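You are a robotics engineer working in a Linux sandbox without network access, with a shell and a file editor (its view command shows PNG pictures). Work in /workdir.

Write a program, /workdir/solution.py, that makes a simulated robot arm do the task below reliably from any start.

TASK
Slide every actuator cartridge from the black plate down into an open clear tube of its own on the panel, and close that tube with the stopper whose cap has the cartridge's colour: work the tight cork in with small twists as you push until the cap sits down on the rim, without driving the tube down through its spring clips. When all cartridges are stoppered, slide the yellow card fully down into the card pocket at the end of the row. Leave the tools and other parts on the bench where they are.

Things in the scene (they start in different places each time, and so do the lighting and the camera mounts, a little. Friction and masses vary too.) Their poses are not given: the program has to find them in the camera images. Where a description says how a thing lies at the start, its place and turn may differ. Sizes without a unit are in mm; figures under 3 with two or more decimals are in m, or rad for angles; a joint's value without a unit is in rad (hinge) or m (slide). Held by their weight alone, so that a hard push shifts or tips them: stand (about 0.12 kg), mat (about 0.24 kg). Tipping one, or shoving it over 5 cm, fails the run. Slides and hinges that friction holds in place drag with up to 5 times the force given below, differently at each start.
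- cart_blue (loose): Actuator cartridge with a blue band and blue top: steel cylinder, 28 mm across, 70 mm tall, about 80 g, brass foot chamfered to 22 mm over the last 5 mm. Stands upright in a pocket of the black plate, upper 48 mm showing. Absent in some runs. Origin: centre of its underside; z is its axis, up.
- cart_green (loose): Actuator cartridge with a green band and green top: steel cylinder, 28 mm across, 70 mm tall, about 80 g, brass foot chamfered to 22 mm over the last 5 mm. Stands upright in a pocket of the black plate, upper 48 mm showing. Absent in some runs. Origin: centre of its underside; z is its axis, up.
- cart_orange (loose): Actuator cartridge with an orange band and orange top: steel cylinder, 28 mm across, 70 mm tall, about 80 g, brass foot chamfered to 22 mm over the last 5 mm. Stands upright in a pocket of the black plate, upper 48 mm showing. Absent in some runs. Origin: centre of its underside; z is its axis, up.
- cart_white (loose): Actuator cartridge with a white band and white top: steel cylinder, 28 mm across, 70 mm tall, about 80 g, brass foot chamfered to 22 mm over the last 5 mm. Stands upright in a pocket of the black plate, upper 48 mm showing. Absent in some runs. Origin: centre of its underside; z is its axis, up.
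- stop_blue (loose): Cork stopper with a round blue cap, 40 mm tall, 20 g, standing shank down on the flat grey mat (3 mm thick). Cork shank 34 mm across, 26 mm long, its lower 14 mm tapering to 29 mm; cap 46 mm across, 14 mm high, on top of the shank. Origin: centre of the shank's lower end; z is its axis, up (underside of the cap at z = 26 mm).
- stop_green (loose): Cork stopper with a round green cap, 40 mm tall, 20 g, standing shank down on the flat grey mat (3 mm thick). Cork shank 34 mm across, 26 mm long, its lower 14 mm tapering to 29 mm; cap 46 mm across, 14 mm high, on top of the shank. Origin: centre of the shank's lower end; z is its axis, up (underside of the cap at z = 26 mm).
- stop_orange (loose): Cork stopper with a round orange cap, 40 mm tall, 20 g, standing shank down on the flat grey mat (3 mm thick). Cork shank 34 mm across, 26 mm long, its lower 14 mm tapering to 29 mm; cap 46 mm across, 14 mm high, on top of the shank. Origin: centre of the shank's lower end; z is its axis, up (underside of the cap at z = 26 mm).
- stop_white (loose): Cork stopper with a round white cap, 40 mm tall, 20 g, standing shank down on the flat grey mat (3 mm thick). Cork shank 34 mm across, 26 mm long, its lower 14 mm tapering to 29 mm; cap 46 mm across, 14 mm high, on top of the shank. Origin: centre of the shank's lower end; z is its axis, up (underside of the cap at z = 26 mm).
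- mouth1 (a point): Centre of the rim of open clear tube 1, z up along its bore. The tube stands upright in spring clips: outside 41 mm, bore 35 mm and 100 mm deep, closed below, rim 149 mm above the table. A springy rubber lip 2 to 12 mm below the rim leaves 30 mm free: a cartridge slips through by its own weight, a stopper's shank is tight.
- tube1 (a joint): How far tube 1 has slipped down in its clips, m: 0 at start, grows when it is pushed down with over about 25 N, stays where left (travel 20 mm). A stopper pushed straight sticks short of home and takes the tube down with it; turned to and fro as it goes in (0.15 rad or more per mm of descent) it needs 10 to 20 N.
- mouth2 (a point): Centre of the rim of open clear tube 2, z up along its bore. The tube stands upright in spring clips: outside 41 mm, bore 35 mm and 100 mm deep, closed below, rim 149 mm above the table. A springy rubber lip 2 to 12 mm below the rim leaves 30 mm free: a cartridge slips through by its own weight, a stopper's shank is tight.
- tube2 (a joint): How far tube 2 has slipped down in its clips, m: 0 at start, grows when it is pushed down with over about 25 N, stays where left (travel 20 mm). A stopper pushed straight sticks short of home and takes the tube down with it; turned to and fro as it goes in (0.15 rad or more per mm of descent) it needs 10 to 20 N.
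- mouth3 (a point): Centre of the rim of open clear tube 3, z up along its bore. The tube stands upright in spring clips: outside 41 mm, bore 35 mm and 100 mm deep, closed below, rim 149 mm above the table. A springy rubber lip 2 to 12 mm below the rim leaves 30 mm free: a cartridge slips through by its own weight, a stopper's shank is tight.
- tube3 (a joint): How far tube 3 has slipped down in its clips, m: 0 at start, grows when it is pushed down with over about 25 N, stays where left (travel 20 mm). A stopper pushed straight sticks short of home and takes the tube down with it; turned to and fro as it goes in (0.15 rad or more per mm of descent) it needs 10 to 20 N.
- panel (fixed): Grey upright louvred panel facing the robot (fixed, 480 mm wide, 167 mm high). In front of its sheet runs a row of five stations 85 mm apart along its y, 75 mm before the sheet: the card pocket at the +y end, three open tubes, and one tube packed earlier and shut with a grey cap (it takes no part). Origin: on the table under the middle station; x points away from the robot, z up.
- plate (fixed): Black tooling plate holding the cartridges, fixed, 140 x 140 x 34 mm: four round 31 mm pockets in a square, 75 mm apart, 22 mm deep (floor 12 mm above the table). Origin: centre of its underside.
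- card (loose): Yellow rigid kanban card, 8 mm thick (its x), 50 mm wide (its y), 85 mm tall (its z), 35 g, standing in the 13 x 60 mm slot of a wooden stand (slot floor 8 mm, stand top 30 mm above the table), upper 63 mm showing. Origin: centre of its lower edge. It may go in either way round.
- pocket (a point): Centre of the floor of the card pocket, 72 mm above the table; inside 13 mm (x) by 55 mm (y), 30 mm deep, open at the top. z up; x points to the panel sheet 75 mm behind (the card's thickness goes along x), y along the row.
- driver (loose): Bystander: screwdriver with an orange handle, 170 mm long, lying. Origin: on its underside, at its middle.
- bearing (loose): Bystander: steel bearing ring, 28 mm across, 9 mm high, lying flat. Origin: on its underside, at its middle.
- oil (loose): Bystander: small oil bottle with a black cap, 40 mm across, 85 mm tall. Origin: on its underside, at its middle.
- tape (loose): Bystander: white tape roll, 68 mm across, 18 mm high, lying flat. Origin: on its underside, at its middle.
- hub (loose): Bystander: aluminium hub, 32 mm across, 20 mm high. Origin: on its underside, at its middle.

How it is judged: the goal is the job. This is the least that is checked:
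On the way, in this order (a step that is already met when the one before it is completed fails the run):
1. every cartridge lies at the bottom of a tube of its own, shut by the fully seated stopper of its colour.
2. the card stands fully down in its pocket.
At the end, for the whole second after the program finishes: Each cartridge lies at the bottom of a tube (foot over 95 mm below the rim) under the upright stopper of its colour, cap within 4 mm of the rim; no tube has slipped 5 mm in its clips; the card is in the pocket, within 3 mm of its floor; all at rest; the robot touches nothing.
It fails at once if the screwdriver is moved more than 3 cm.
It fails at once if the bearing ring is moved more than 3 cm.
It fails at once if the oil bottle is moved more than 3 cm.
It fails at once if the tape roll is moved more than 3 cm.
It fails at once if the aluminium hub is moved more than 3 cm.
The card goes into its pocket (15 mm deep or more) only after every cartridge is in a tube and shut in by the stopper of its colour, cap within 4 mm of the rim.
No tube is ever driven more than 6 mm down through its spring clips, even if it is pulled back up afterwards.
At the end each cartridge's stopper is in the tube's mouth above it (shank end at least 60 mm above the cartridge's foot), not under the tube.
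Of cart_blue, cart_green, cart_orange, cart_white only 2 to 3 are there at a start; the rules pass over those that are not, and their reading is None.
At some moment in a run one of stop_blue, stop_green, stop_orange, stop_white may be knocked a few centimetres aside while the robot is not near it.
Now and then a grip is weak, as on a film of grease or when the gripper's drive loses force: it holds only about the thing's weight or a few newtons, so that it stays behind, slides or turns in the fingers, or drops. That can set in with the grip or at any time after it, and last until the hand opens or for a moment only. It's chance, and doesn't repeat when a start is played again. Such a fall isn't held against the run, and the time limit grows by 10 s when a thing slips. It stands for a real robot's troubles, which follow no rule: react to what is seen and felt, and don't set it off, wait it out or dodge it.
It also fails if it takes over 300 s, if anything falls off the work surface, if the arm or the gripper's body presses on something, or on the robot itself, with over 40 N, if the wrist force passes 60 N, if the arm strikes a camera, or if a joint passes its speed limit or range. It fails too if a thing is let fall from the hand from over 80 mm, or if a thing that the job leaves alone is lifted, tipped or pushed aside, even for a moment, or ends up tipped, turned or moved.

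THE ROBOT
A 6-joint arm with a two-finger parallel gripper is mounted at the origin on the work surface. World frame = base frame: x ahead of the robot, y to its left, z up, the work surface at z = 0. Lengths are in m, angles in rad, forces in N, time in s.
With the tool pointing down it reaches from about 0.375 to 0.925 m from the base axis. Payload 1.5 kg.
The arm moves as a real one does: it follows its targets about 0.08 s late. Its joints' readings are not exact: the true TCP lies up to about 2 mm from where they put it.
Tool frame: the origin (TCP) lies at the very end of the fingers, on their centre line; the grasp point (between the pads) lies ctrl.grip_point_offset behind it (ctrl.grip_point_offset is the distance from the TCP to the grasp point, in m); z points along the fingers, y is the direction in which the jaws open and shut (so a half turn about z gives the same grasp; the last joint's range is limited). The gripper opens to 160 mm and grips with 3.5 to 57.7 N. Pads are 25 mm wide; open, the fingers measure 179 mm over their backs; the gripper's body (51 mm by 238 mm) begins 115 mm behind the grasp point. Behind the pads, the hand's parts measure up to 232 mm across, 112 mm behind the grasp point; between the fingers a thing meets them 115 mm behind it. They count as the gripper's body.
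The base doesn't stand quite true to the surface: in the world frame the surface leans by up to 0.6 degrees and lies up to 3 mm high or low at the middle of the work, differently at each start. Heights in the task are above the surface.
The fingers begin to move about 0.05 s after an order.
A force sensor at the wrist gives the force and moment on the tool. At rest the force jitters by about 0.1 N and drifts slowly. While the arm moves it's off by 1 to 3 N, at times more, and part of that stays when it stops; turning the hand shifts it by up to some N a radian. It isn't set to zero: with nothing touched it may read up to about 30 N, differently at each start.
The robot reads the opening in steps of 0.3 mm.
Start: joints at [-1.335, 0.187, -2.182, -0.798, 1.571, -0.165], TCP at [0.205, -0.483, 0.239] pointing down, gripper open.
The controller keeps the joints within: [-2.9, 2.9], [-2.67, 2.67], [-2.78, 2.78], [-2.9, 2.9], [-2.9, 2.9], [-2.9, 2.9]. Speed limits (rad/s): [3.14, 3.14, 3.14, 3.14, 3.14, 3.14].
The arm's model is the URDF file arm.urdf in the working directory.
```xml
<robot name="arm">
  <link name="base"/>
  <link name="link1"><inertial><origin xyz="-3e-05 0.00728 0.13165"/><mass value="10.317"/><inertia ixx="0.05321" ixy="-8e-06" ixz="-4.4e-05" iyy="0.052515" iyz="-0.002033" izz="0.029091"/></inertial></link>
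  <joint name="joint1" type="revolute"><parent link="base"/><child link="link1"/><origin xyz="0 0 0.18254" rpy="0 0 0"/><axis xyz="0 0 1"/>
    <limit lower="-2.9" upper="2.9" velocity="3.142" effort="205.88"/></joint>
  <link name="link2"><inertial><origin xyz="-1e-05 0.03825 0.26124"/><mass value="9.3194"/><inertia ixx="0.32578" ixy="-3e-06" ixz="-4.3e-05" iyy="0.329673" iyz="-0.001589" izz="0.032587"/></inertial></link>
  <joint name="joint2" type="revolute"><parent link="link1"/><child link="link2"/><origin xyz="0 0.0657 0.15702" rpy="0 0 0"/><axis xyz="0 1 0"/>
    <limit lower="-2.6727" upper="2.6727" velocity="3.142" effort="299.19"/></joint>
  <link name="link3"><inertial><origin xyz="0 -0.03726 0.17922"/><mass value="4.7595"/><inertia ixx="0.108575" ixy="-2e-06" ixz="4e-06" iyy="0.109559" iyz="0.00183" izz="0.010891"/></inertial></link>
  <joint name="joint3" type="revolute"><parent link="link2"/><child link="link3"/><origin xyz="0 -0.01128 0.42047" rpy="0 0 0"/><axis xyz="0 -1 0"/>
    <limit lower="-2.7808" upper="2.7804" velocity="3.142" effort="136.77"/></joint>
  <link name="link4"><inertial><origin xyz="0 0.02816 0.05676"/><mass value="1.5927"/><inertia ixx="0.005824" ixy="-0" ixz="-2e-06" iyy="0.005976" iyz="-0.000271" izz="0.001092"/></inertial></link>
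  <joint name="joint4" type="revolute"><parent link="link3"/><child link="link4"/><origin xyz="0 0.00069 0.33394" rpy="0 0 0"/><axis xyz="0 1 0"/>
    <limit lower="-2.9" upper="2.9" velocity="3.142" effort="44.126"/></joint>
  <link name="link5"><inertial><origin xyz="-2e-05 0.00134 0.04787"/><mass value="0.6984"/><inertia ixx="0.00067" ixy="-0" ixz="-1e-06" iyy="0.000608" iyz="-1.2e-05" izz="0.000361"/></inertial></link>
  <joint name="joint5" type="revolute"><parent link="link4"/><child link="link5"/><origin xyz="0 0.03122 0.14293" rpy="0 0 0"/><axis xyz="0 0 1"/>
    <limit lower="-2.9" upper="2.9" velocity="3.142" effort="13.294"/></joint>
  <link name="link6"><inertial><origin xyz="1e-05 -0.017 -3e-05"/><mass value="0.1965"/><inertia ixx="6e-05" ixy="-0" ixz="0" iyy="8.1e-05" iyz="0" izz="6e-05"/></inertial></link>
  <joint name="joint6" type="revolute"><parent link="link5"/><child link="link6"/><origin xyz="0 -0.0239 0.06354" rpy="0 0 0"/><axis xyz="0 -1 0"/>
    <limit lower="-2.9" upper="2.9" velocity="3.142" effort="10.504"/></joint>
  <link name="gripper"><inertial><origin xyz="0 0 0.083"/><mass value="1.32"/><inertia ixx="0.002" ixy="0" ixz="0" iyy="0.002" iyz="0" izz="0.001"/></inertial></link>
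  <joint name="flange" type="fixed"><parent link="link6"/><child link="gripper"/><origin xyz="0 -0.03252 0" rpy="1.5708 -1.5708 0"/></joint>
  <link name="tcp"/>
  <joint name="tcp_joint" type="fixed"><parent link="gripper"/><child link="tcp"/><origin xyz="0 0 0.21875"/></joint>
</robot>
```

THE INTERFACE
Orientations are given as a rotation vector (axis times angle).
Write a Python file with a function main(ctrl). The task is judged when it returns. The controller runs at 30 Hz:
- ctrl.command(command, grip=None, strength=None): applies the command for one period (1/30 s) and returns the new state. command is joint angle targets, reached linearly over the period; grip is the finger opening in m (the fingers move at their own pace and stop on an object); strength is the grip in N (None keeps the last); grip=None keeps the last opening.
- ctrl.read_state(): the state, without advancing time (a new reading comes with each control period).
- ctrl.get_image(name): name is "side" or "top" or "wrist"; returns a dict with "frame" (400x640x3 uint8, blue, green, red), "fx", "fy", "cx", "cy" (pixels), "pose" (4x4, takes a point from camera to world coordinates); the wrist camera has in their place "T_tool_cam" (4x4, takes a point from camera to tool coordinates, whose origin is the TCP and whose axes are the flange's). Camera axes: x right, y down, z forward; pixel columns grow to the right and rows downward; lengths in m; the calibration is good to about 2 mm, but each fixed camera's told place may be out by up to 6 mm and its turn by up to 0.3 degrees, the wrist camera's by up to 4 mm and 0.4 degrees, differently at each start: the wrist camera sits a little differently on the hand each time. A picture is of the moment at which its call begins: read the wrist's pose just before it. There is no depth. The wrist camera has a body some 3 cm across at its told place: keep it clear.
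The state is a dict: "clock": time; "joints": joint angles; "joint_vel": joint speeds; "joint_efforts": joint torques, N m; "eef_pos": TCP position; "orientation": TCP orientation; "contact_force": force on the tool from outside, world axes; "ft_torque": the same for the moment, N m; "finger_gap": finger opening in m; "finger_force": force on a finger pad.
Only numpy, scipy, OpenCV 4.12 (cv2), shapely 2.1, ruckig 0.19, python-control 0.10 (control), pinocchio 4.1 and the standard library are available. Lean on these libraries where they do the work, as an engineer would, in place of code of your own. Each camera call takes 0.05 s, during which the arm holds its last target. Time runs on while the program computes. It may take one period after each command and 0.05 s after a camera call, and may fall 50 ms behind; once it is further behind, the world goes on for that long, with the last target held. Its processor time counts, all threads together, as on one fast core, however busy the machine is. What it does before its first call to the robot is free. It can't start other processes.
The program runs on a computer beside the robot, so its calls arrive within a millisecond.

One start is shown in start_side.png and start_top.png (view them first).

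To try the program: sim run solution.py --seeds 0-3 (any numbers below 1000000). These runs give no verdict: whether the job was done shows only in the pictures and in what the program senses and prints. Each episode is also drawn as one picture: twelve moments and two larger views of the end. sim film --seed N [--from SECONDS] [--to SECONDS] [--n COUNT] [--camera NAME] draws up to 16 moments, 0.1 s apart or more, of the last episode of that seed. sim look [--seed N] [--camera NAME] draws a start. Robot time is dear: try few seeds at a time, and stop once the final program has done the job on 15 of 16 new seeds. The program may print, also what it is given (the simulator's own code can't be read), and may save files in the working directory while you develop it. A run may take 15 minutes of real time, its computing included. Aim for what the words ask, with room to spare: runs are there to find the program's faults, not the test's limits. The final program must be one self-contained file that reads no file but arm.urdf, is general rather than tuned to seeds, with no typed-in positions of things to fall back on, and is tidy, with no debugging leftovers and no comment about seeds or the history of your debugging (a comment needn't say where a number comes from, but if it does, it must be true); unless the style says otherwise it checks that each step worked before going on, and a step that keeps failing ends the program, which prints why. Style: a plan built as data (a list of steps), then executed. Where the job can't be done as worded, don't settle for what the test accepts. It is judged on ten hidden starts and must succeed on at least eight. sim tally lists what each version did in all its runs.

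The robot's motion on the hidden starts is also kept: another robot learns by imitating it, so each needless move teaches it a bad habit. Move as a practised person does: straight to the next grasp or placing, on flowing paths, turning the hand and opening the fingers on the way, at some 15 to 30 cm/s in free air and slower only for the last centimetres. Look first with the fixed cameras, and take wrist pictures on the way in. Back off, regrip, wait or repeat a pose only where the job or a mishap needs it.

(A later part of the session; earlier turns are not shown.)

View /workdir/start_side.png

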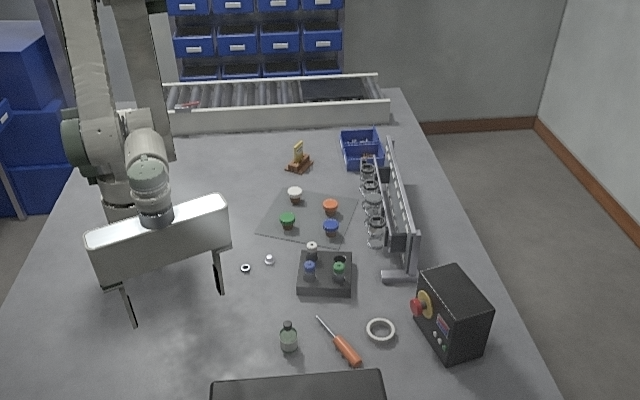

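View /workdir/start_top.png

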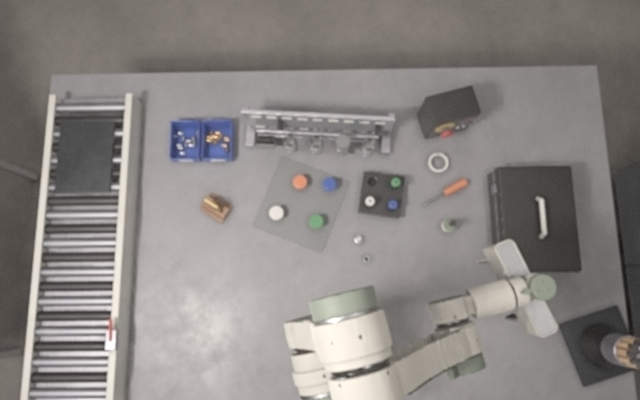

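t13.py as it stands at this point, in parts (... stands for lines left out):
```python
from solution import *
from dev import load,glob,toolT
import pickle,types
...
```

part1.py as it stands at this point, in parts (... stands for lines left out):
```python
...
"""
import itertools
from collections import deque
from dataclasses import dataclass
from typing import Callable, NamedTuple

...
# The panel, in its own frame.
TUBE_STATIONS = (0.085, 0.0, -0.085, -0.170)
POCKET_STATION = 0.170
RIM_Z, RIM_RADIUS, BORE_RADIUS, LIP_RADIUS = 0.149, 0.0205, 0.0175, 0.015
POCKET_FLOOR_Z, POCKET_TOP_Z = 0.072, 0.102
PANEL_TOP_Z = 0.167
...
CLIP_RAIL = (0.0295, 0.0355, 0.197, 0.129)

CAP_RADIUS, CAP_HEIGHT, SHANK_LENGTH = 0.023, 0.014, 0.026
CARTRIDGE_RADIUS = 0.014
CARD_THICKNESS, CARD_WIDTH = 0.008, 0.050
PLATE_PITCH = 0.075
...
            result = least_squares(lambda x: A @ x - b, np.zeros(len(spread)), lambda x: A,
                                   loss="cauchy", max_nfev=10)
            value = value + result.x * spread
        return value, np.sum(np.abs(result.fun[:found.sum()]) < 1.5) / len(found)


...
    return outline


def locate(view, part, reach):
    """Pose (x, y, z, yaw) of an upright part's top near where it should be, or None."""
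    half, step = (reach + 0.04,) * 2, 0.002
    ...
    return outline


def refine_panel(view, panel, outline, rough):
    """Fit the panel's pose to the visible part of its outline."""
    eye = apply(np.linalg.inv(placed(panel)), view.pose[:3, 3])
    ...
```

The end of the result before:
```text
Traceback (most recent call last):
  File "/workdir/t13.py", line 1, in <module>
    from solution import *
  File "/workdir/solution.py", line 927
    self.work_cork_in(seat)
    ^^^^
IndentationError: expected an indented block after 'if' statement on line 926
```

```bash
cd /workdir; sed -i 's/from solution/from trial/' t13.py; python3 t13.py
```

```text
247506 -0.085 inhand [ -0.6  -0.1 -16.6] 0.81 hover [-0.2  0.3  1.2] carry [-0.2  0.   0.3] | touch [ 0.6 -0.4  0.6] first [ 0.6 -0.   1.4] release [0.1 0.2 1.1] 0.56 z -0.6 mat 3.6
247506 -0.17 inhand [  1.1  -0.  -16.6] 0.75 hover [-7.  -1.8  9.2] carry [-0.4  0.  -0.1] | touch [0.3 0.5 0.2] first [-0.9  1.  -1.1] release [-0.7  0.7 -2.2] 0.5 z 1.9 mat 4.0
247506 0.085 inhand [ -0.4  -0.4 -18.7] 0.56 hover [-2.7  1.2  8.6] carry [-1.2  0.2  2.2] | touch [-0.1 -0.3  3.1] first [ 0.  -0.5 -2.5] release [ 5.7 -0.9  0.9] 0.39 z 3.3 mat 5.6
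199657 0.0 inhand [-5.6 -0.  -6.6] 0.56 hover [ 0.4 -0.4  3.6] carry [ 3.4 -0.2 -5.4] | touch [-2.6  1.2 -5.3] first [ 0.8 -1.3 -0.1] release [-0.2  0.2  0.1] 0.56 z -2.8 mat -6.7
207869 0.085 inhand [  1.4   0.2 -14.1] 0.81 hover [ 0.3  0.7 -0.7] carry [-0.  -0.2 -0.1] | touch [ 0.4 -0.2 -0.7] first [-0.  -0.2  0.7] release [-0.1 -0.3  0.1] 0.58 z 1.3 mat 2.0
243299 -0.17 inhand [  0.3   0.  -12.6] 0.67 hover [-9.5 -1.8 19.4] carry [-0.4 -0.7  0.8] | touch [-1.4 -0.4 -3. ] first [-0.3 -0.4  1.3] release [-0.7  0.1  0.1] 0.57 z -1.4 mat 0.3
243299 -0.085 inhand [ -0.4  -0.2 -13. ] 0.9 hover [-2.7 -1.6  6.6] carry [-0.7  0.1  0.4] | touch [-0.1  0.1 -2. ] first [ 1.  -0.2  0.5] release [-0.2  0.2  0.3] 0.51 z -0.6 mat 0.5
243299 0.0 inhand [  1.   -0.1 -15.5] 0.67 hover [-11.6  -1.   20.6] carry [-0.7  0.   1. ] | touch [-0.1  0.1 -0.7] first [ 1.2 -0.6 -0.4] release [1.4 0.3 5. ] 0.51 z 0.3 mat 3.1
222678 -0.085 inhand [  0.1  -0.  -12.3] 0.75 hover [-0.2 -0.6  1.5] carry [ 0.4 -0.4 -1.1] | touch [ 0.5 -0.1 -0.6] first [-0.4 -0.4 -1.2] release [-0.6 -0.1 -1.3] 0.52 z 1.2 mat -0.2
222678 0.085 inhand [ -1.9   0.1 -11.8] 0.79 hover [ 0.1 -0.3 -0.2] carry [-0.2  0.1  0.7] | touch [ 1.1 -0.4  0.5] first [ 1.8 -0.1  0.8] release [-0.1  0.1  0.2] 0.55 z -0.7 mat -1.2
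203651 0.085 inhand [ -1.3  -0.1 -10.1] 0.67 hover [-7.4  0.9 18.9] carry [-0.6 -0.2  1. ] | touch [-0.9  0.3 -1.9] first [-0.1 -0.4 -3. ] release [-1.3  0.7 -2.5] 0.48 z -0.8 mat -2.0
```

```bash
cd /workdir; cat > t14.py <<'E'
from trial import *
from dev import load,glob,toolT
np.set_printoptions(precision=3,suppress=True,linewidth=200)
L=load('runs/207869.pkl'); v=View(L[0],L[0]['pose']); C,_=calibrate_wrist_camera(L[1],L[1]['state']['finger_gap']); ss=find_stoppers(v,find_cartridges(v)); part=ss[0]
w=View(L[14],toolT(L[14]['state'])@C); image,grid=w.plan_view(part.top,(.11,.11),.002); sc=blob_score(tint(image,'blue'),.023,.002); print(part.top,grid[peak_of(sc)],sc.max())
pose=np.r_[grid[peak_of(sc)],0]; ol=top_outline(w,STOPPER,pose[:3]); pose,s=w.search(ol,pose,(X,.005,.001),(Y,.005,.001)); print(pose,s); print(w.fit(ol,placed,pose,(.003,.003,1e-5,1e-5)),w.fit(ol,placed,pose,(.003,.003,.005,1e-5)))
ims=[]
uv=w.project(apply(placed(pose),ol.points)); c=uv.mean(0).astype(int)-40; im=cv2.resize(L[14]['frame'][c[1]:c[1]+80,c[0]:c[0]+80],None,fx=4,fy=4,interpolation=cv2.INTER_CUBIC)
for x in ((uv-c+.5)*4-.5).round().astype(int): cv2.circle(im,tuple(x),1,(0,0,255),-1)
ims.append(im)
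for k in (247506,199657,207869,243299,222678,203651):
    L=load(f'runs/{k}.pkl')
    for b in range(5,len(L)-1,8): ims.append(cv2.resize(L[b]['frame'][180:280,285:385],(320,320),interpolation=cv2.INTER_CUBIC))
while len(ims)%5: ims.append(ims[0]*0)
cv2.imwrite('m.png',np.vstack([np.hstack(ims[i:i+5]) for i in range(0,len(ims),5)]))
E
python3 t14.py
```

View /workdir/m.png

```text
[ 0.551 -0.252  0.043] [ 0.551 -0.256  0.043] 0.55662745
[ 0.551 -0.255  0.043  0.   ] 0.10657963223134477
(array([ 0.551, -0.255,  0.043,  0.   ]), np.float64(0.4375)) (array([ 0.55 , -0.255,  0.038,  0.   ]), np.float64(0.4583333333333333))
```

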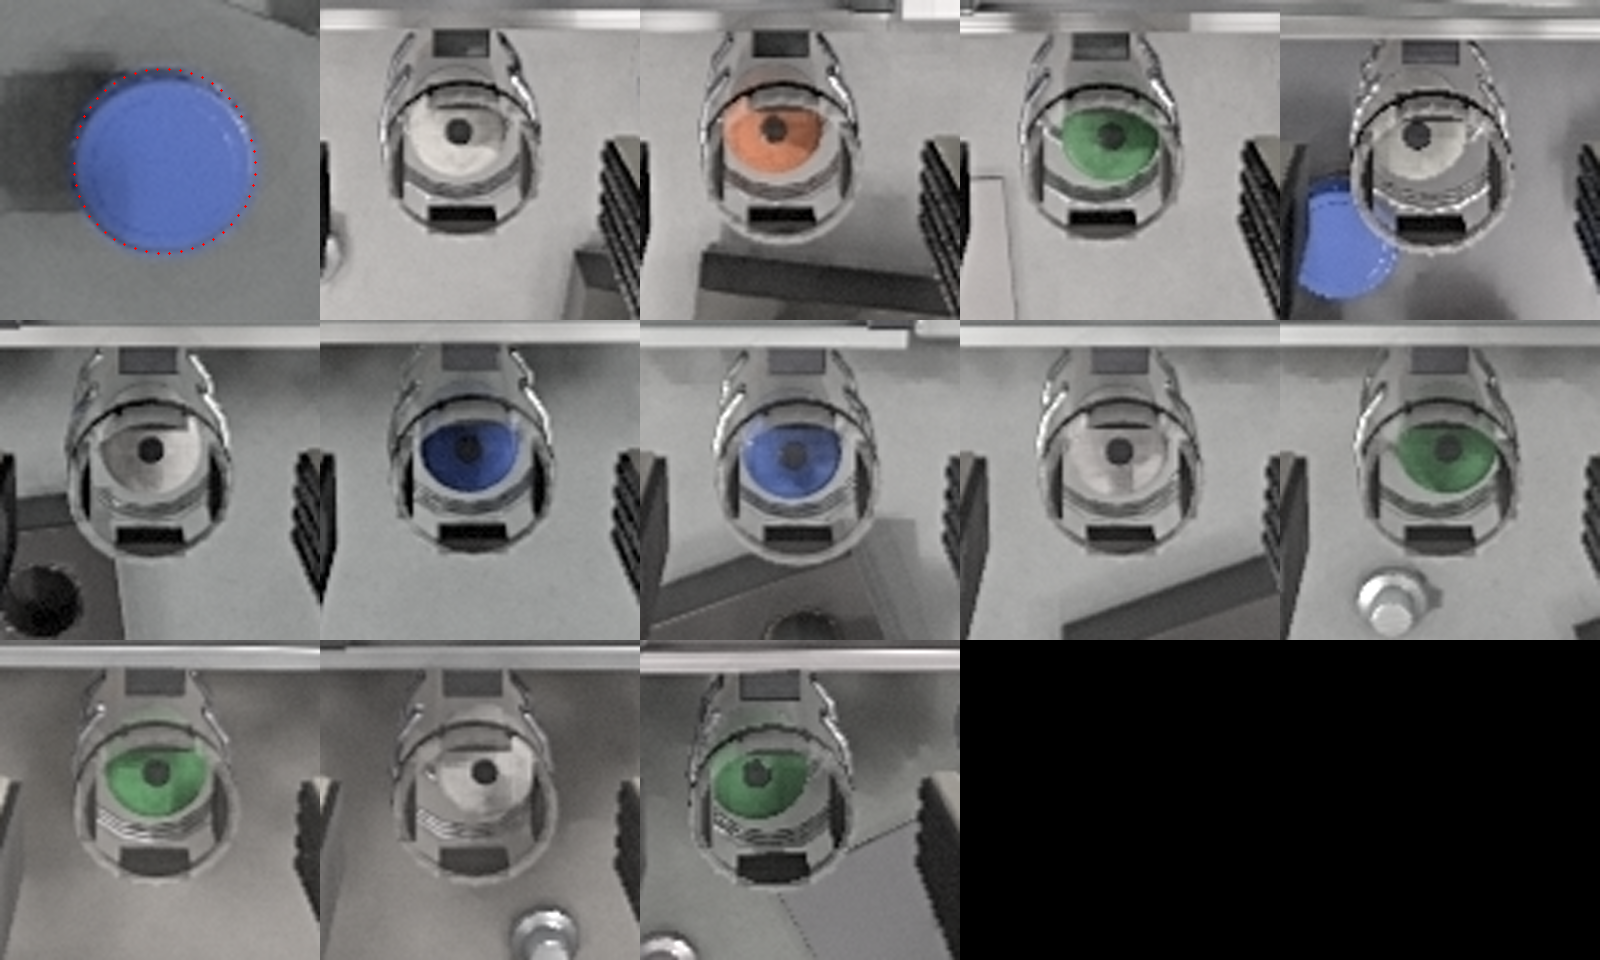

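```bash
cd /workdir; python3 - <<'E'
s=open('part1.py').read()
s=s.replace("np.abs(result.fun[:found.sum()]) < 1.5","np.abs(result.fun[:found.sum()]) < 2.5")
a=s.index('def locate(')
b=s.index('def refine_panel')
s=s[:a]+'''def fit_top(view, part, top, slack, height_spread=1e-5):
    """Pose (x, y, z, yaw) of an upright part's top within slack of a guess, or None.
    Its height is judged by its apparent size, as far as height_spread allows."""
    outline, is_card = top_outline(view, part.kind, top), part.kind is CARD
    axes = [(X, slack, 0.001), (Y, slack, 0.001)] + [(YAW, 0.09, 0.045)] * is_card
    pose, _ = view.search(outline, np.r_[top, part.yaw * is_card], *axes)
    pose, agreement = view.fit(outline, placed, pose, (0.003, 0.003, height_spread, 0.1 if is_card else 1e-5))
    return pose if agreement > 0.45 else None


def spot(view, part, reach):
    """Rough place (top, yaw) of an upright part within reach of where it was, or None."""
    step = 0.002
    image, grid = view.plan_view(part.top, (reach + 0.04,) * 2, step)
    if part.kind is CARD:
        score, top, yaw = card_in(image, grid, step, part.yaw + np.arange(-0.3, 0.31, 0.1))
        return (np.array(top), yaw) if score > 0.03 else None
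    scores = blob_score(tint(image, part.colour), part.kind.width / 2, step)
    scores[np.linalg.norm(grid - part.top, axis=2) > reach] = 0
    return (grid[peak_of(scores)], 0.0) if scores.max() > 0.05 else None


def locate(view, part, reach):
    """Update an upright part's place from a picture; returns whether it was found."""
    rough = spot(view, part, reach)
    pose = fit_top(view, replace(part, yaw=rough[1]), rough[0], 0.006) if rough else None
    if pose is not None:
        part.top, part.yaw = pose[:3], pose[3]
    return pose is not None


def panel_outline(open_stations, eye):
    outline = rail_outline(CLIP_RAIL) + pocket_outline()
    for station in open_stations:
        outline += mouth_outline(np.array([0, station, RIM_Z]), eye)
    return outline


'''+s[b:]
s=s.replace("import dataclass","import dataclass, replace")
s=s.replace("RIM_Z, RIM_RADIUS,","TUBE_DEPTH = 0.100\nRIM_Z, RIM_RADIUS,").replace("CARTRIDGE_RADIUS = 0.014","PIN_RADIUS = 0.004          # the pin on a cartridge's top")
open('part1.py','w').write(s)

s=open('part2.py').read()
s=s.replace("(speed, 1.0, 6.0)","(speed, 0.9, 4.5)")
s=s.replace("0.26, 0.18, 0.07, 1.5","0.26, 0.18, 0.08, 1.5")
a=s.index('# ---------------------------------------------------------------------- the job'); b=s.index('# --------------------------------------------------------------------- the plan')
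job='''# ---------------------------------------------------------------------- the job

HOVER = 0.033               # height of the last look above what the hand then enters
BODY_BEHIND_TIP = 0.123
PUSH_LIMIT, SEAT_FORCE = 21.0, 17.0     # the clips give at about 25 N
TWIST_ANGLE, TWIST_RATE, TWIST_PER_METRE = 0.25, 9.0, 190.0
TIP_ANGLE, SHOULDER_BELOW_TOP = 0.10, 0.026
ATTEMPTS = 4
TW = [] #D


def footprint(x0, x1, half_width, origin, yaw):
    shape = affinity.rotate(box(x0, -half_width, x1, half_width), yaw, origin=(0, 0), use_radians=True)
    return affinity.translate(shape, *origin)


class Job:
    """What is known of the bench, and the skills that the plan's steps name."""

    def __init__(self, ctrl):
        self.ctrl, self.arm = ctrl, Arm(ctrl)
        top = self.fixed_view("top")
        self.camera, agreement = calibrate_wrist_camera(ctrl.get_image("wrist"), self.arm.state["finger_gap"])
        self.panel = find_panel(top)
        self.open_stations = sorted(TUBE_STATIONS, key=lambda s: roughness(top, self.panel, s))[1:]
        self.cartridges = find_cartridges(top)
        self.stoppers = {part.colour: part for part in find_stoppers(top, self.cartridges)}
        self.card = find_card(top)
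        self.bottle = find_bottle(top)
        if agreement < 0.5:
            raise Mishap("the wrist camera does not show the finger pads")
        if not self.cartridges or not self.card or any(c.colour not in self.stoppers for c in self.cartridges):
            raise Mishap("the top camera does not show all the parts")
        self.on_bench = [*self.cartridges, *self.stoppers.values(), self.card]
        self.layout_checked = self.panel_checked = False
        self.mouths = {}                    # rim centres measured from close by
        self.exit_z = 0.0                   # fingertip height from which the hand may go sideways
        self.grip = np.zeros(3)             # top of the held part, in the tool frame

    # Seeing

    def fixed_view(self, name):
        shot = self.ctrl.get_image(name)
        return View(shot, shot["pose"])

    def wrist_view(self):
        self.arm.state = self.ctrl.read_state()
        return View(self.ctrl.get_image("wrist"), self.arm.tool @ self.camera)

    def on_panel(self, x, y, z):
        return apply(placed(self.panel), (x, y, z))

    def mouth(self, station):
        return self.mouths.get(station, self.on_panel(0, station, RIM_Z))

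    def unhidden(self, view, outline, pose):
        """The part of an outline at pose that neither the hand nor a cartridge in it hides."""
        points = apply(placed(pose), outline.points)
        uv, keep = view.project(points), view.shows(points)
        half = self.arm.state["finger_gap"] / 2
        blocks = [((-0.014, 0.014), (s * half, s * (half + 0.014)), (-0.12, 0.001)) for s in (-1, 1)]
        blocks.append(((-0.03, 0.03), (-0.12, 0.12), (-0.13, -0.11)))
        if self.arm.held_width:
            blocks.append(((-0.016, 0.016), (-half, half), self.grip[2] + np.array([0, CARTRIDGE.height])))
        for block in blocks:
            corners = view.project(apply(self.arm.tool, list(itertools.product(*block))))
            keep &= ~contains_xy(MultiPoint(corners).convex_hull, uv)
        return outline.only(keep)

    def measure_panel(self, view, rough):
        eye = apply(np.linalg.inv(placed(self.panel)), view.pose[:3, 3])
        outline = self.unhidden(view, panel_outline(self.open_stations, eye), self.panel)
        pose, agreement = refine_panel(view, self.panel, outline, rough)
        print("panel", (pose - self.panel) * 1e3, round(agreement, 2)) #D
        if agreement > 0.4:
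            self.panel = pose
        return agreement > 0.4

    def measure_mouth(self, view, station):
        pose = np.r_[self.on_panel(0, station, RIM_Z), self.panel[3]]
        eye = apply(np.linalg.inv(placed(pose)), view.pose[:3, 3])
        outline = self.unhidden(view, mouth_outline(np.zeros(3), eye), pose)
        found, _ = view.search(outline, pose, (X, 0.003, 0.0005), (Y, 0.003, 0.0005))
        found, agreement = view.fit(outline, placed, found, (0.002, 0.002, 1e-5, 1e-5), (1.5,))
        print("mouth", (found - pose) * 1e3, round(agreement, 2)) #D
        if agreement > 0.45:
            self.mouths[station] = found[:3]

    def holds_cartridge(self, view, station):
        """Whether the pin of a cartridge shows where it would if that stood on the tube's floor."""
        pin = np.r_[self.mouth(station) + (0, 0, CARTRIDGE.height + 0.002 - TUBE_DEPTH), 0]
        _, score = view.search(circle(np.zeros(3), PIN_RADIUS, 16), pin, (X, 0.004, 0.0005), (Y, 0.005, 0.0005))
        print("pin", round(float(score), 3)) #D
        return score > 0.085

    def look_at_part(self, part):
        """Correct a part's place, and its neighbours', from the wrist."""
        view, before = self.wrist_view(), part.top
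        if not locate(view, part, 0.075 if part.kind is STOPPER else 0.025):
            raise Mishap("it is not where it was")
        print(part, (part.top - before) * 1e3) #D
        others = [other for other in self.on_bench if other is not part]
        if not self.layout_checked:     # the top camera's error is much the same everywhere
            self.layout_checked, error = True, part.top - before
            self.panel[:3] += error
            self.bottle = self.bottle + error
            for other in others:
                other.top = other.top + error
        for other in others:
            if part.kind is other.kind is STOPPER and np.linalg.norm(other.top - part.top) < 0.15:
                other.top, _ = spot(view, other, 0.06) or (other.top, 0)

    # Moving about

    def near_panel(self, points, margin=0.035):
        local = apply(np.linalg.inv(placed(self.panel)), np.c_[points, np.zeros(len(points))])
        return (local[:, 0] > -CAP_RADIUS - margin) & (abs(local[:, 1]) < SHEET_RAIL[2] + margin)

    def clear_z(self, top):
        """Height above which things may move sideways over a part's top."""
        return max(top[2], (self.panel[2] + RIM_Z + CAP_HEIGHT) * self.near_panel([top[:2]])[0])

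    def approach(self, goal, hover_z, hang, look):
        """Travel to above goal, with a part hanging this far below the fingertips, and start
        down.  look() is called as the hand slows and returns a better goal."""
        def floor(path, from_start, from_goal):
            zone = self.near_panel(path)
            bench = np.minimum(np.minimum(from_start, from_goal), BENCH_CLUTTER_Z + hang + 0.015)
            panel = np.full(len(path), PANEL_TOP_Z + hang + 0.015)
            for end, slope in ((0, from_start), (-1, from_goal)):
                if zone[end]:
                    panel = np.minimum(panel, slope)
            return np.where(zone, panel, bench)

        arm = self.arm
        arm.travel(goal + UP * (hover_z - goal[2]), self.exit_z, floor)
        self.exit_z, arrival = 0.0, arm.end
        arm.add(Stroke(goal - arm.goal, ENTRY_SPEED), arrival - 0.22)
        arm.run(arrival - 0.03)
        better = look()
        if np.linalg.norm((better - goal)[:2]) > 0.010 or np.abs(better - goal)[3:].max() > 0.15:
            arm.brake()
            shift = arm.add(Stroke((better - arm.goal) * (1 - UP), TRAVEL_SPEED))
            arm.add(Stroke(better - arm.goal, ENTRY_SPEED), shift.end - 0.25)
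        else:
            arm.add(Stroke(better - goal, ENTRY_SPEED))

    def lower_in(self, limit):
        """Finish the descent that is under way, easing past anything that resists it."""
        arm, goal_z = self.arm, self.arm.goal[2]
        arm.zero_force()
        for _ in range(3):
            if not arm.run_until_touch(limit):
                return
            print(" touch", (arm.tool[2, 3] - goal_z) * 1e3, arm.force) #D
            if not arm.feel_way_in():
                break
            arm.add(Stroke(UP * min(goal_z - arm.goal[2], 0), ENTRY_SPEED / 2))
        raise Mishap("it does not go in")

    def choose_grasp(self, part):
        """The hand pose for a part that leaves the fingers and the body the most room."""
        kind = part.kind
        tip = part.top - (0, 0, kind.bite)
        if kind is CARD:
            nearest = self.panel[3] + np.pi / 2
            yaws = [nearest + wrap(part.yaw - nearest, np.pi)]
        else:
            yaws = self.panel[3] + np.arange(-1.4, 1.5, 0.2)
        low = [Point(p.top[:2]).buffer(CARD_WIDTH if p.kind is CARD else p.kind.width / 2, 4)
               for p in self.on_bench if p is not part and p.top[2] > tip[2] - 0.005]
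        tubes = [Point(self.on_panel(0, s, 0)[:2]).buffer(CAP_RADIUS, 4) for s in TUBE_STATIONS]
        rack = footprint(-0.012, SHEET_RAIL[1], SHEET_RAIL[2], self.panel[:2], self.panel[3])
        tall = unary_union([*tubes, rack])
        low = unary_union([*low, tall, Point(self.bottle[:2]).buffer(BOTTLE_RADIUS, 4)])
        options = []
        for yaw, lean in itertools.product(yaws, (0.0, 0.1, 0.2, 0.3)):
            room = footprint(-0.013, 0.013, kind.opening / 2 + 0.012, tip[:2], yaw).distance(low)
            if tip[2] + BODY_BEHIND_TIP < PANEL_TOP_Z + 0.008:
                back = BODY_BEHIND_TIP * np.sin(lean)
                room = min(room, footprint(-0.026 - back, 0.026 - back, 0.12, tip[:2], yaw).distance(tall))
            cost = 400 * max(0.008 - room, 0) + 0.5 * abs(yaw - self.panel[3]) + 4 * lean
            options.append((cost, yaw, lean))
        _, yaw, lean = min(options)
        offset = self.ctrl.grip_point_offset
        return np.r_[tip + (0, 0, offset) + hand_rotation(yaw, lean)[:, 2] * offset, yaw, lean]

    def holding_at(self, top, yaw):
        """The hand pose that puts the held part's top at a point."""
        lean = self.arm.goal[4]
        return np.r_[top - hand_rotation(yaw, lean) @ self.grip, yaw, lean]

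    def carry(self, part, mouth, depth, yaw, look=None):
        """Bring the held part over mouth() and lower its foot this deep into it."""
        def goal():
            return self.holding_at(mouth() + (0, 0, part.kind.height - depth), yaw)

        def better_goal():
            if look:
                look()
            return goal()

        hang = part.kind.height - part.kind.bite
        self.approach(goal(), goal()[2] + depth + HOVER, hang, better_goal)
        self.lower_in(5.0)

    def take_hold(self, part):
        self.arm.close_on(part.kind)
        self.grip = apply(np.linalg.inv(self.arm.tool), part.top) * (1, 0, 1)

    def work_cork_in(self, seat):
        """Push the held stopper down with small twists until it goes no further.
        It is tipped a little on the way, so that its shoulder passes the pads of the
        lip one by one: all at once they take as much force as the clips can hold."""
        arm = self.arm
        yaw, lean = arm.pose[3:]
        shoulder = self.grip + hand_rotation(yaw, lean).T @ (0, 0, -SHOULDER_BELOW_TOP)
        aim = arm.pose[:3] + hand_rotation(yaw, lean) @ shoulder
        twist, tip, depths, pushes = 0.0, 0.0, [], []
        for tick in range(1, 450):
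            depth = SHANK_LENGTH + seat[2] - SHOULDER_BELOW_TOP - apply(arm.tool, shoulder)[2]
            force = arm.force
            depths.append(depth)
            pushes.append(force[2])
            past_lip = max(depths) > 0.021
            wanted = 0.0 if past_lip else TIP_ANGLE * np.clip((depth - 0.004) / 0.007, 0, 1)
            tip += np.clip(wanted - tip, -0.006, 0.006)
            turn = TWIST_ANGLE * min(tick / 5, 1) * np.sin(TWIST_RATE * tick * DT) - twist
            twist += turn
            limit = SEAT_FORCE if depth > SHANK_LENGTH - 0.002 else PUSH_LIMIT
            aim[2] -= abs(turn) / TWIST_PER_METRE * np.clip((limit - force[2]) / 4, -1, 1)
            aim[:2] += 3e-5 * (force[:2] - np.clip(force[:2], -1.5, 1.5))
            arm.base = np.r_[aim - hand_rotation(yaw + twist, lean - tip) @ shoulder, yaw + twist, lean - tip]
            arm.tick()
            if tick % 10 == 0: TW.append((round(depth * 1e3, 1), *force.round().astype(int).tolist())) #D
            patience = 10 if past_lip else 45
            stalled = tick > patience and depth - depths[-patience] < 0.0003 and force[2] > limit - 4
            sliding = depth > 0.018 and tick > 20 and max(pushes[-20:]) < 5.0
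            if stalled and (tip == 0 or not past_lip) or sliding or depth > SHANK_LENGTH + 0.005:
                break
        print(" depth", round(depth * 1e3, 1), "max", round(max(pushes)), "xy", (apply(arm.tool, shoulder) - seat)[:2] * 1e3, " ".join(str(tuple(map(float, t))).replace(".0", "").replace(" ", "") for t in TW[::2])); TW.clear() #D
        arm.ease_off()

    # Skills

    def pick(self, part):
        def look():
            self.look_at_part(part)
            return self.choose_grasp(part)

        arm, kind = self.arm, part.kind
        arm.opening = STOPPER.opening if kind is not CARTRIDGE else max(kind.opening, 0)
        self.approach(self.choose_grasp(part), self.clear_z(part.top) + HOVER, 0.0, look)
        arm.opening = kind.opening
        arm.run()
        self.exit_z = self.clear_z(part.top) + 0.005
        pose = fit_top(self.wrist_view(), part, part.top, 0.003, 0.0025 if kind is STOPPER else 1e-5)
        print(" close", None if pose is None else (pose[:3] - part.top) * 1e3, arm.pose[3:] - (self.panel[3], 0)) #D
        if pose is not None and kind is not CARD:
            part.top = pose[:3]
        self.take_hold(part)
        if self.near_panel([part.top[:2]])[0]:
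            self.exit_z += kind.height - kind.bite
        else:
            self.exit_z = arm.pose[2] + (0.008 if kind is STOPPER else 0.027)

    def slide_into_tube(self, part, station):
        def look():
            if not self.measure_panel(self.wrist_view(), rough=True):
                raise Mishap("the wrist camera does not show the tubes")

        arm, kind = self.arm, part.kind
        self.carry(part, lambda: self.mouth(station), kind.height - kind.bite - 0.006, self.panel[3],
                   None if self.panel_checked else look)
        arm.release(STOPPER.opening)
        self.exit_z = arm.pose[2] + 0.005
        view = self.wrist_view()
        if not self.panel_checked:
            self.panel_checked = self.measure_panel(view, rough=False)
        self.measure_mouth(view, station)
        if not self.holds_cartridge(view, station):
            raise Mishap("it is not at the bottom of the tube")

    def twist_into_tube(self, part, station):
        def look():
            pose = fit_top(self.wrist_view(), part, apply(arm.tool, self.grip), 0.006)
            print(" carried", None if pose is None else (apply(np.linalg.inv(arm.tool), pose[:3]) - self.grip) * 1e3) #D

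        arm = self.arm
        self.carry(part, lambda: self.mouth(station), 0.002, self.panel[3], look)
        seat = self.mouth(station) + (0, 0, CAP_HEIGHT)
        for _ in range(ATTEMPTS):
            self.work_cork_in(seat)
            felt = apply(arm.tool, self.grip)[2]
            arm.release(STOPPER.opening)
            top = self.cap_top(seat)
            self.exit_z = top[2] + 0.003
            if top[2] - seat[2] < 0.0045:
                self.open_stations.remove(station)
                if abs(felt - top[2]) < 0.003:
                    self.panel[2] += (felt + top[2]) / 2 - seat[2]
                return
            print(f"The {part} stands {(top[2] - seat[2]) * 1000:.0f} mm proud; gripping it afresh.")
            part.top = top
            arm.add(Stroke(np.r_[top - (0, 0, STOPPER.bite), self.panel[3], 0] - arm.goal, ENTRY_SPEED))
            arm.run()
            arm.zero_force()
            self.take_hold(part)
        raise Mishap("its cap does not come down to the rim")

    def cap_top(self, seat):
        """Top of the cap in a tube's mouth, from where on the tube's axis it is seen and how large."""
        view = self.wrist_view()
        outline = top_outline(view, STOPPER, seat)
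        pose, _ = view.search(outline, np.r_[seat, 0] + 0.007 * Z,
                              (X, 0.002, 0.001), (Y, 0.002, 0.001), (Z, 0.012, 0.0015))
        pose, agreement = view.fit(outline, placed, pose, (0.0015, 0.0015, 0.005, 1e-5))
        print(" seated", (pose[:3] - seat) * 1e3, round(agreement, 2)) #D
        if agreement < 0.45:
            raise Mishap("it is not in the tube's mouth")
        return pose[:3]

    def slide_into_pocket(self, part, station):
        arm, depth = self.arm, POCKET_TOP_Z - POCKET_FLOOR_Z
        self.carry(part, lambda: self.on_panel(0, station, POCKET_TOP_Z), depth - 0.006, self.panel[3] + np.pi / 2)
        arm.add(Stroke(UP * -0.011, 0.015))
        touch = arm.run_until_touch(3.0)
        print("card", touch, (apply(arm.tool, self.grip) - self.on_panel(0, station, POCKET_FLOOR_Z + CARD.height)) * 1e3, arm.force) #D
        arm.ease_off()
        arm.release(CARD.opening)
        home = self.on_panel(0, station, POCKET_FLOOR_Z + CARD.height)
        self.exit_z = home[2] + 0.01
        part.top, part.yaw = home, arm.pose[3]
        seen = locate(self.wrist_view(), part, 0.02)
        print(" card seen", seen, (part.top - home) * 1e3) #D

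    def recover(self, part):
        arm = self.arm
        arm.brake()
        if not arm.held_width:
            arm.release(part.kind.opening)
            self.exit_z = self.clear_z(part.top) + 0.005

    def withdraw(self):
        self.arm.add(Stroke(UP * 0.07, CLIMB_SPEED))
        self.arm.run()


'''
s=s[:a]+job+s[b:]
s=s.replace('''    def zero_force(''','''    def run_until_touch(self, limit):
        """Run the queued strokes; stop and return True if something pushes back from below."""
        end = self.end + 0.07
        while self.time < end:
            self.tick()
            if self.force[2] > limit:
                self.halt()
                return True
        return False

    def feel_way_in(self):
        """Press lightly, yield sideways and circle until the held part drops into its hole."""
        start_z, centre = self.tool[2, 3], self.base.copy()
        for tick in range(120):
            force = self.force
            centre[:2] += 6e-5 * (force[:2] - np.clip(force[:2], -1.5, 1.5))
            centre[2] += np.clip(8e-5 * (force[2] - 4.5), -0.0005, 0.001)
            radius, angle = 0.0045 * np.clip((tick - 8) / 80, 0, 1), 0.3 * tick
            self.base = centre + radius * np.array([np.cos(angle), np.sin(angle), 0, 0, 0])
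            self.tick()
            if self.tool[2, 3] < start_z - 0.003:
                return True
        return False

    def zero_force(''')
s=s.replace('''def execute(job, step):
    job.pick(step.part)
    step.skill(job, step.part, step.station)
''','''def execute(job, step):
    for attempt in range(1, ATTEMPTS + 1):
        try:
            if attempt > 1:
                job.recover(step.part)
            if not job.arm.held_width:
                job.pick(step.part)
            step.skill(job, step.part, step.station)
            job.on_bench.remove(step.part)
            return
        except Mishap as mishap:
            print(f"The {step.part}, attempt {attempt}: {mishap}.")
    raise Mishap(f"the {step.part} could not be put in place")
''')
open('part2.py','w').write(s)
E
sh mk.sh; sim run trial.py --seeds 11-12; sim run trial.py --seeds 15-18
```

```text
seed 11: ran (44.53 s, 0.13 s of it while the program computed)
  peaks (forces smoothed over 0.04 s; joint_speed as a share of its limit): {'wrist_N': 21.06, 'joint_speed': 0.76}
  printed:
    [3.3 #2] white cartridge [9.96 2.88 0.  ]
    [4.6 #3]  close [ 0.52 -0.05  0.  ] [-0.  0.]
    [6.7 #4] panel [ 0.09  0.42 -2.57 -4.15] 0.61
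    [8.1 #5] panel [-0.53  0.24 -0.23  1.33] 0.64
    [8.1 #5] mouth [0.14 0.02 0.   0.  ] 0.71
    [8.1 #5] pin 0.114
    [9.9 #6] white stopper [ 0.76 -1.64 -0.  ]
    [10.7 #7]  close [-1.63  0.14 -2.45] [-0.  0.]
    [12.9 #8]  carried [ 0.03 -0.21 -0.  ]
    [17.9 #8]  depth 27.0 max 20 xy [ 0.09 -0.12] (2.6,0,1,0) (8.3,1,0,0) (12.1,-2,0,8) (15.1,-2,1,13) (18.8,3,0,11) (24.3,2,0,9) (27,-2,1,18)
    [18.3 #9]  seated [0.16 0.94 0.35] 0.88
    [20.4 #10] green cartridge [-1.03  1.74 -0.  ]
    [21.2 #11]  close [ 0.06 -0.42 -0.  ] [-0.  0.]
    [24.9 #12] mouth [-0.79  0.11  0.    0.  ] 0.85
    [24.9 #12] pin 0.117
    [26.6 #13] green stopper [-0.87 -0.18 -0.  ]
    [27.3 #14]  close [-1.13 -0.53 -0.95] [-0.  0.]
    [29.5 #15]  carried [ 0.02 -0.13  0.  ]
    [34.6 #15]  depth 26.7 max 23 xy [ 0.09 -0.89] (2.8,1,0,0) (8.2,2,0,2) (11.8,-1,0,8) (15.1,0,-2,12) (17.4,4,0,11) (23.2,1,1,9) (26.8,-7,0,23)
    [35.0 #16]  seated [1.16 0.49 1.84] 0.73
    [37.3 #17] yellow card [-3.27  2.8  -0.  ]
    [38.2 #18]  close [-1.03  0.15 -0.  ] [2.28 0.  ]
    [42.0 #18] card True [ 0.76 -0.07  3.72] [-1.06 -0.7   3.69]
    [42.4 #19]  card seen True [-0.12 -0.89 -0.  ]
    [43.2 #19] Done: every cartridge is stoppered and the card is in its pocket.
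    rec 199657
seed 12: ran (47.04 s, 0.11 s of it while the program computed)
  peaks (forces smoothed over 0.04 s; joint_speed as a share of its limit): {'wrist_N': 22.59, 'joint_speed': 0.8}
  printed:
    [3.3 #2] white cartridge [-2.57 -0.25  0.  ]
    [4.1 #3]  close [-0.03  0.2   0.  ] [-0.  0.]
    [6.2 #4] panel [ 1.32  1.42  1.61 -4.31] 0.59
    [7.6 #5] panel [-0.29 -0.06 -0.3   0.1 ] 0.66
    [7.6 #5] mouth [ 0.13  0.23  0.   -0.  ] 0.66
    [7.6 #5] pin 0.12
    [10.0 #6] white stopper [ 0.68 -3.21  0.  ]
    [10.7 #7]  close [0.73 0.06 2.2 ] [-0.  0.]
    [13.3 #8]  carried [ 0.07 -0.06 -0.  ]
    [18.1 #8]  depth 26.5 max 19 xy [ 0.56 -0.2 ] (2.7,0,0,1) (8.2,1,1,1) (11.5,-2,0,8) (14.4,0,0,12) (16.9,-2,-1,19) (24,1,0,9)
    [18.6 #9]  seated [-0.11 -0.24 -0.59] 0.88
    [20.3 #10] blue cartridge [ 0.09 -0.95 -0.  ]
    [21.1 #11]  close [ 0.26  0.59 -0.  ] [-0.  0.]
    [24.7 #12] mouth [ 0.81 -0.22  0.    0.  ] 0.56
    [24.7 #12] pin 0.108
    [26.7 #13] blue stopper [ 2.41 -2.68  0.  ]
    [28.9 #14]  close [ 0.87 -1.04 -2.46] [1.4 0.1]
    [31.1 #15]  carried [-1.42  0.34 -0.14]
    [36.8 #15]  depth 31.0 max 23 xy [-0.16  0.41] (3.8,0,-1,0) (7.5,1,0,3) (13.2,-2,1,3) (16.4,-4,2,8) (18.8,-2,2,13) (21.1,-4,1,19) (27.1,1,0,12) (30.9,-7,-1,20)
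    [37.3 #16]  seated [-0.27  0.46  0.79] 0.83
    [39.8 #17] yellow card [ 0.19  0.03 -0.  ]
    [40.6 #18]  close [-0.06  0.17 -0.  ] [1.25 0.  ]
    [44.5 #18] card True [0.67 0.24 0.94] [-1.46 -0.37  4.64]
    [44.9 #19]  card seen True [ 0.37  0.29 -0.  ]
    [45.7 #19] Done: every cartridge is stoppered and the card is in its pocket.
    rec 207869
seed 11 drawn, picture: /workdir/pics/film_45_11.png
seed 12 drawn, picture: /workdir/pics/film_45_12.png
2 run
seed 15: ran (63.7 s, 0.18 s of it while the program computed)
  peaks (forces smoothed over 0.04 s; joint_speed as a share of its limit): {'wrist_N': 20.79, 'joint_speed': 0.73}
  printed:
    [3.5 #2] green cartridge [ 2.9  -0.78  0.  ]
    [4.3 #3]  close [-0.06 -0.26  0.  ] [-0.  0.]
    [6.5 #4] panel [ 0.28 -0.02 -4.13  7.63] 0.65
    [7.8 #5] panel [-0.22  0.08  0.68  0.65] 0.62
    [7.8 #5] mouth [ 0.06 -0.25  0.    0.  ] 0.65
    [7.8 #5] pin 0.114
    [9.6 #6] green stopper [ 1.06 -2.24 -0.  ]
    [10.3 #7]  close [-0.51 -0.04 -1.45] [-0.  0.]
    [12.6 #8]  carried [-0.09 -0.22  0.  ]
    [17.5 #8]  depth 24.9 max 21 xy [ 1.04 -0.57] (2.8,0,0,0) (7.1,2,-1,1) (10.4,1,-2,8) (13.6,2,-1,13) (16.5,4,2,14) (22.7,-3,0,14)
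    [17.9 #9]  seated [1.65 0.16 2.81] 0.81
    [19.9 #10] blue cartridge [-0.91 -0.29 -0.  ]
    [20.7 #11]  close [ 0.15 -0.48 -0.  ] [-0.  0.]
    [24.8 #12] mouth [ 2.51 -0.16 -0.   -0.  ] 0.84
    [24.8 #12] pin 0.12
    [26.6 #13] blue stopper [-14.95  19.82  -0.  ]
    [27.8 #14]  close [-1.63 -0.07 -3.51] [-0.  0.]
    [29.8 #15]  carried [-0.41 -0.22  0.  ]
    [35.4 #15]  depth 30.1 max 21 xy [-1.   -0.36] (3,0,0,1) (6.5,1,-3,5) (12.4,1,0,3) (16.1,-4,0,10) (19.1,-1,-1,14) (22,2,-1,9) (27.4,3,-1,9)
    [35.8 #16]  seated [-0.58 -0.21 -1.79] 0.83
    [38.0 #17] white cartridge [-0.44  0.17  0.  ]
    [38.8 #18]  close [ 0.51 -0.34  0.  ] [-0.  0.]
    [43.0 #19] mouth [ 2.42 -0.41  0.   -0.  ] 0.71
    [43.0 #19] pin 0.119
    [44.8 #20] white stopper [ 4.53  0.93 -0.  ]
    [45.5 #21]  close [-1.34  0.08 -3.25] [-0.  0.]
    [47.7 #22]  carried [0.04 0.07 0.  ]
    [52.7 #22]  depth 26.8 max 21 xy [ 0.58 -0.29] (3,0,0,0) (8,2,-1,0) (11.5,-1,-1,6) (14.3,0,-1,11) (17.2,-3,0,19) (23.5,2,0,10) (26.8,-4,3,18)
    [53.2 #23]  seated [-0.47  0.08 -0.64] 0.85
    [56.4 #24] yellow card [-1.19 -0.87 -0.  ]
    [57.2 #25]  close [-1.08 -0.55 -0.  ] [1.96 0.  ]
    [61.1 #25] card True [0.93 0.47 2.84] [-1.51 -0.58  5.05]
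    [61.6 #26]  card seen True [ 0.56 -0.35 -0.  ]
    [62.4 #26] Done: every cartridge is stoppered and the card is in its pocket.
    rec 203651
seed 16: ran (63.07 s, 0.15 s of it while the program computed)
  peaks (forces smoothed over 0.04 s; joint_speed as a share of its limit): {'wrist_N': 21.82, 'joint_speed': 0.79}
  printed:
    [3.4 #2] white cartridge [2.67 9.96 0.  ]
    [4.7 #3]  close [ 0.3  -0.13  0.  ] [-0.  0.]
    [6.7 #4] panel [0.9  1.39 2.24 0.86] 0.57
    [8.1 #5] panel [0.15 0.27 0.43 1.48] 0.57
    [8.1 #5] mouth [-0.08 -0.1  -0.   -0.  ] 0.63
    [8.1 #5] pin 0.115
    [10.3 #6] white stopper [-1.89 -1.55  0.  ]
    [11.0 #7]  close [ 1.68 -0.21  3.65] [-0.  0.]
    [13.4 #8]  carried [-0.19  0.04  0.  ]
    [18.6 #8]  depth 28.4 max 22 xy [-0.51 -0.04] (2.7,0,0,0) (8.6,1,1,0) (12.4,-1,1,6) (15.3,-1,0,11) (18.4,-1,1,16) (23.6,3,1,10) (28.4,-2,-1,17)
    [19.1 #9]  seated [ 0.28 -0.33 -0.43] 0.75
    [20.8 #10] green cartridge [ 0.07 -1.63  0.  ]
    [21.6 #11]  close [-0.36  0.15  0.  ] [-0.  0.]
    [25.5 #12] mouth [ 1.92 -0.21  0.   -0.  ] 0.6
    [25.5 #12] pin 0.099
    [27.4 #13] green stopper [-0.79 -1.21  0.  ]
    [28.2 #14]  close [3.1  0.49 5.76] [-0.  0.]
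    [30.4 #15]  carried [-0.33 -0.19  0.  ]
    [30.9 #15]  touch 0.33823253170472967 [-0.86  0.21  5.27]
    [34.8 #15]  depth 24.3 max 19 xy [1.2  0.01] (7.1,3,2,5) (11.1,0,3,11) (14.2,1,1,14) (19.2,3,-1,11) (24.3,-5,0,18)
    [35.3 #16]  seated [ 1.15 -0.2   2.38] 0.77
    [37.5 #17] blue cartridge [-0.57 -1.64 -0.  ]
    [38.3 #18]  close [-0.59  0.93  0.  ] [-0.  0.]
    [41.6 #19] mouth [ 1.16 -0.05  0.   -0.  ] 0.65
    [41.6 #19] pin 0.105
    [43.5 #20] blue stopper [-4.48  0.46  0.  ]
    [44.2 #21]  close [1.67 0.27 4.01] [-0.  0.]
    [46.5 #22]  carried [-0.14 -0.21  0.  ]
    [51.7 #22]  depth 28.6 max 19 xy [0.02 0.1 ] (2.5,1,0,0) (8.6,2,0,0) (12.4,-1,0,4) (15.3,-2,0,11) (18.3,-2,1,14) (23.7,3,0,10) (28.6,-1,-2,15)
    [52.1 #23]  seated [-0.   -0.39 -1.73] 0.83
    [55.2 #24] yellow card [-1.52 -0.97 -0.  ]
    [56.0 #25]  close [-0.07 -0.39 -0.  ] [1.85 0.  ]
    [60.4 #25] card True [ 0.04  0.42 -0.47] [-1.02 -0.33  3.67]
    [60.9 #26]  card seen True [ 0.65 -0.17 -0.  ]
    [61.7 #26] Done: every cartridge is stoppered and the card is in its pocket.
    rec 212713
seed 17: ran (62.93 s, 0.18 s of it while the program computed)
  peaks (forces smoothed over 0.04 s; joint_speed as a share of its limit): {'wrist_N': 26.12, 'joint_speed': 0.69}
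  printed:
    [2.1 #2] orange cartridge [11.   -7.35  0.  ]
    [3.4 #3]  close [-0.29 -0.69 -0.  ] [-0.  0.]
    [5.6 #4] panel [0.23 3.41 2.79 2.27] 0.62
    [7.0 #5] panel [-0.46  0.13 -0.57  2.71] 0.63
    [7.0 #5] mouth [0.06 0.24 0.   0.  ] 0.57
    [7.0 #5] pin 0.112
    [9.3 #6] orange stopper [-5.93  1.08  0.  ]
    [10.1 #7]  close [ 1.09 -0.14  2.59] [-0.  0.]
    [12.6 #8]  carried [-0.38 -0.01  0.  ]
    [18.0 #8]  depth 29.6 max 21 xy [-0.52 -0.64] (2.6,0,0,1) (8.9,1,-1,0) (12.8,-2,-2,4) (15.8,-2,0,9) (18.8,-1,1,13) (22.2,3,0,10) (27.7,3,-1,9)
    [18.5 #9]  seated [ 0.23  0.17 -1.38] 0.83
    [20.1 #10] white cartridge [-0.89 -0.82  0.  ]
    [21.0 #11]  close [-0.2   0.04  0.  ] [-0.  0.]
    [24.7 #12] mouth [-2.14  0.32  0.    0.  ] 0.5
    [24.7 #12] pin 0.12
    [26.5 #13] white stopper [ 3.32 -2.45  0.  ]
    [27.2 #14]  close [1.14 0.1  2.92] [-0.  0.]
    [29.4 #15]  carried [-0.05 -0.32  0.  ]
    [34.2 #15]  depth 24.2 max 22 xy [ 0.98 -0.43] (2.7,0,0,1) (6.9,3,0,1) (10.2,1,-1,9) (13.5,1,-1,13) (16.9,6,1,9) (22.8,-5,1,15)
    [34.6 #16]  seated [ 0.67 -0.21  1.43] 0.79
    [37.0 #17] yellow card [ 1.93 16.41  0.  ]
    [38.4 #18]  close [0.68 1.96 0.  ] [1.14 0.  ]
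    [41.5 #18]  touch 19.47093365257391 [-6.58  2.59 18.18]
    [45.5 #18] The yellow card, attempt 1: it does not go in.
    [46.8 #18]  touch 18.614071673294262 [-6.25  1.74 13.21]
    [50.8 #18] The yellow card, attempt 2: it does not go in.
    [52.2 #18]  touch 17.69995559143561 [-6.48  2.68 17.82]
    [56.2 #18] The yellow card, attempt 3: it does not go in.
    [57.6 #18]  touch 16.65510300464104 [-6.82  0.94 15.57]
    [61.6 #18] The yellow card, attempt 4: it does not go in.
    [61.6 #18] Stopped: the yellow card could not be put in place.
    rec 233562
seed 18: ran (65.18 s, 0.12 s of it while the program computed)
  peaks (forces smoothed over 0.04 s; joint_speed as a share of its limit): {'wrist_N': 26.47, 'joint_speed': 0.77}
  printed:
    [3.3 #2] The blue cartridge, attempt 1: it is not where it was.
    [4.0 #3] blue cartridge [-3.43 -1.94 -0.  ]
    [4.9 #4]  close [-0.41 -0.43  0.  ] [-0.  0.]
    [7.4 #5] panel [ 5.47  3.97  3.15 -4.46] 0.64
    [7.9 #5]  touch 29.462578970539 [-4.85  0.35 10.09]
    [9.2 #6] panel [-0.63  0.03 -0.18  1.34] 0.68
    [9.2 #6] mouth [ 0.22 -0.16 -0.    0.  ] 0.69
    [9.2 #6] pin 0.112
    [11.0 #7] blue stopper [2.92 0.39 0.  ]
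    [11.7 #8]  close [0.66 0.06 2.72] [-0.  0.]
    [13.9 #9]  carried [-0.04 -0.02  0.  ]
    [19.1 #9]  depth 27.3 max 21 xy [ 0.12 -0.5 ] (2.7,0,0,0) (8.1,2,-1,1) (11.7,-1,-1,6) (14.5,-1,-1,11) (17.4,-2,0,18) (22,4,-2,11) (27.3,1,-1,12)
    [19.5 #10]  seated [ 0.44 -0.41 -0.68] 0.88
    [21.7 #11] white cartridge [ 2.16 -0.45  0.  ]
    [22.5 #12]  close [-0.39 -0.16  0.  ] [-0.  0.]
    [26.5 #13] mouth [ 0.61 -0.08  0.   -0.  ] 0.6
    [26.5 #13] pin 0.12
    [28.4 #14] white stopper [-0.62 -1.92  0.  ]
    [29.1 #15]  close [0.37 0.04 1.53] [-0.  0.]
    [31.3 #16]  carried [-0.01  0.05 -0.  ]
    [36.4 #16]  depth 27.1 max 20 xy [-0.   -0.65] (2.5,1,0,1) (8.1,2,-1,0) (11.6,-1,-2,7) (14.4,-1,0,12) (17.2,-2,0,17) (22.5,1,-1,9) (27,1,1,12)
    [36.9 #17]  seated [ 0.66 -0.01 -0.23] 0.85
    [39.1 #18] green cartridge [3.46 0.82 0.  ]
    [40.0 #19]  close [-0.88 -0.77 -0.  ] [-0.  0.]
    [42.5 #19]  touch 33.59513606530956 [-7.38  0.07 11.73]
    [44.3 #20] mouth [-2.06 -0.09  0.   -0.  ] 0.72
    [44.3 #20] pin 0.116
    [46.5 #21] green stopper [-1.11  9.36  0.  ]
    [48.0 #22]  close [0.88 0.69 2.73] [0.4 0. ]
    [50.4 #23]  carried [-0.28 -0.15  0.  ]
    [55.2 #23]  depth 24.5 max 22 xy [ 1.   -0.43] (2.6,1,-1,1) (7,3,0,2) (10.2,1,-1,9) (13.6,2,-1,13) (16.9,7,0,9) (22.7,-3,1,14)
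    [55.6 #24]  seated [1.59 0.15 3.21] 0.9
    [57.7 #25] yellow card [ 2.22 -0.41 -0.  ]
    [58.5 #26]  close [ 0.23 -0.72 -0.  ] [1.96 0.  ]
    [62.5 #26] card True [ 0.53  0.41 -2.93] [-3.02 -0.61  7.27]
    [63.0 #27]  card seen True [-0.74  1.1  -0.  ]
    [63.8 #27] Done: every cartridge is stoppered and the card is in its pocket.
    rec 205939
seed 15 drawn, picture: /workdir/pics/film_49_15.png
seed 16 drawn, picture: /workdir/pics/film_49_16.png
seed 17 drawn, picture: /workdir/pics/film_49_17.png
seed 18 drawn, picture: /workdir/pics/film_49_18.png
4 run
```

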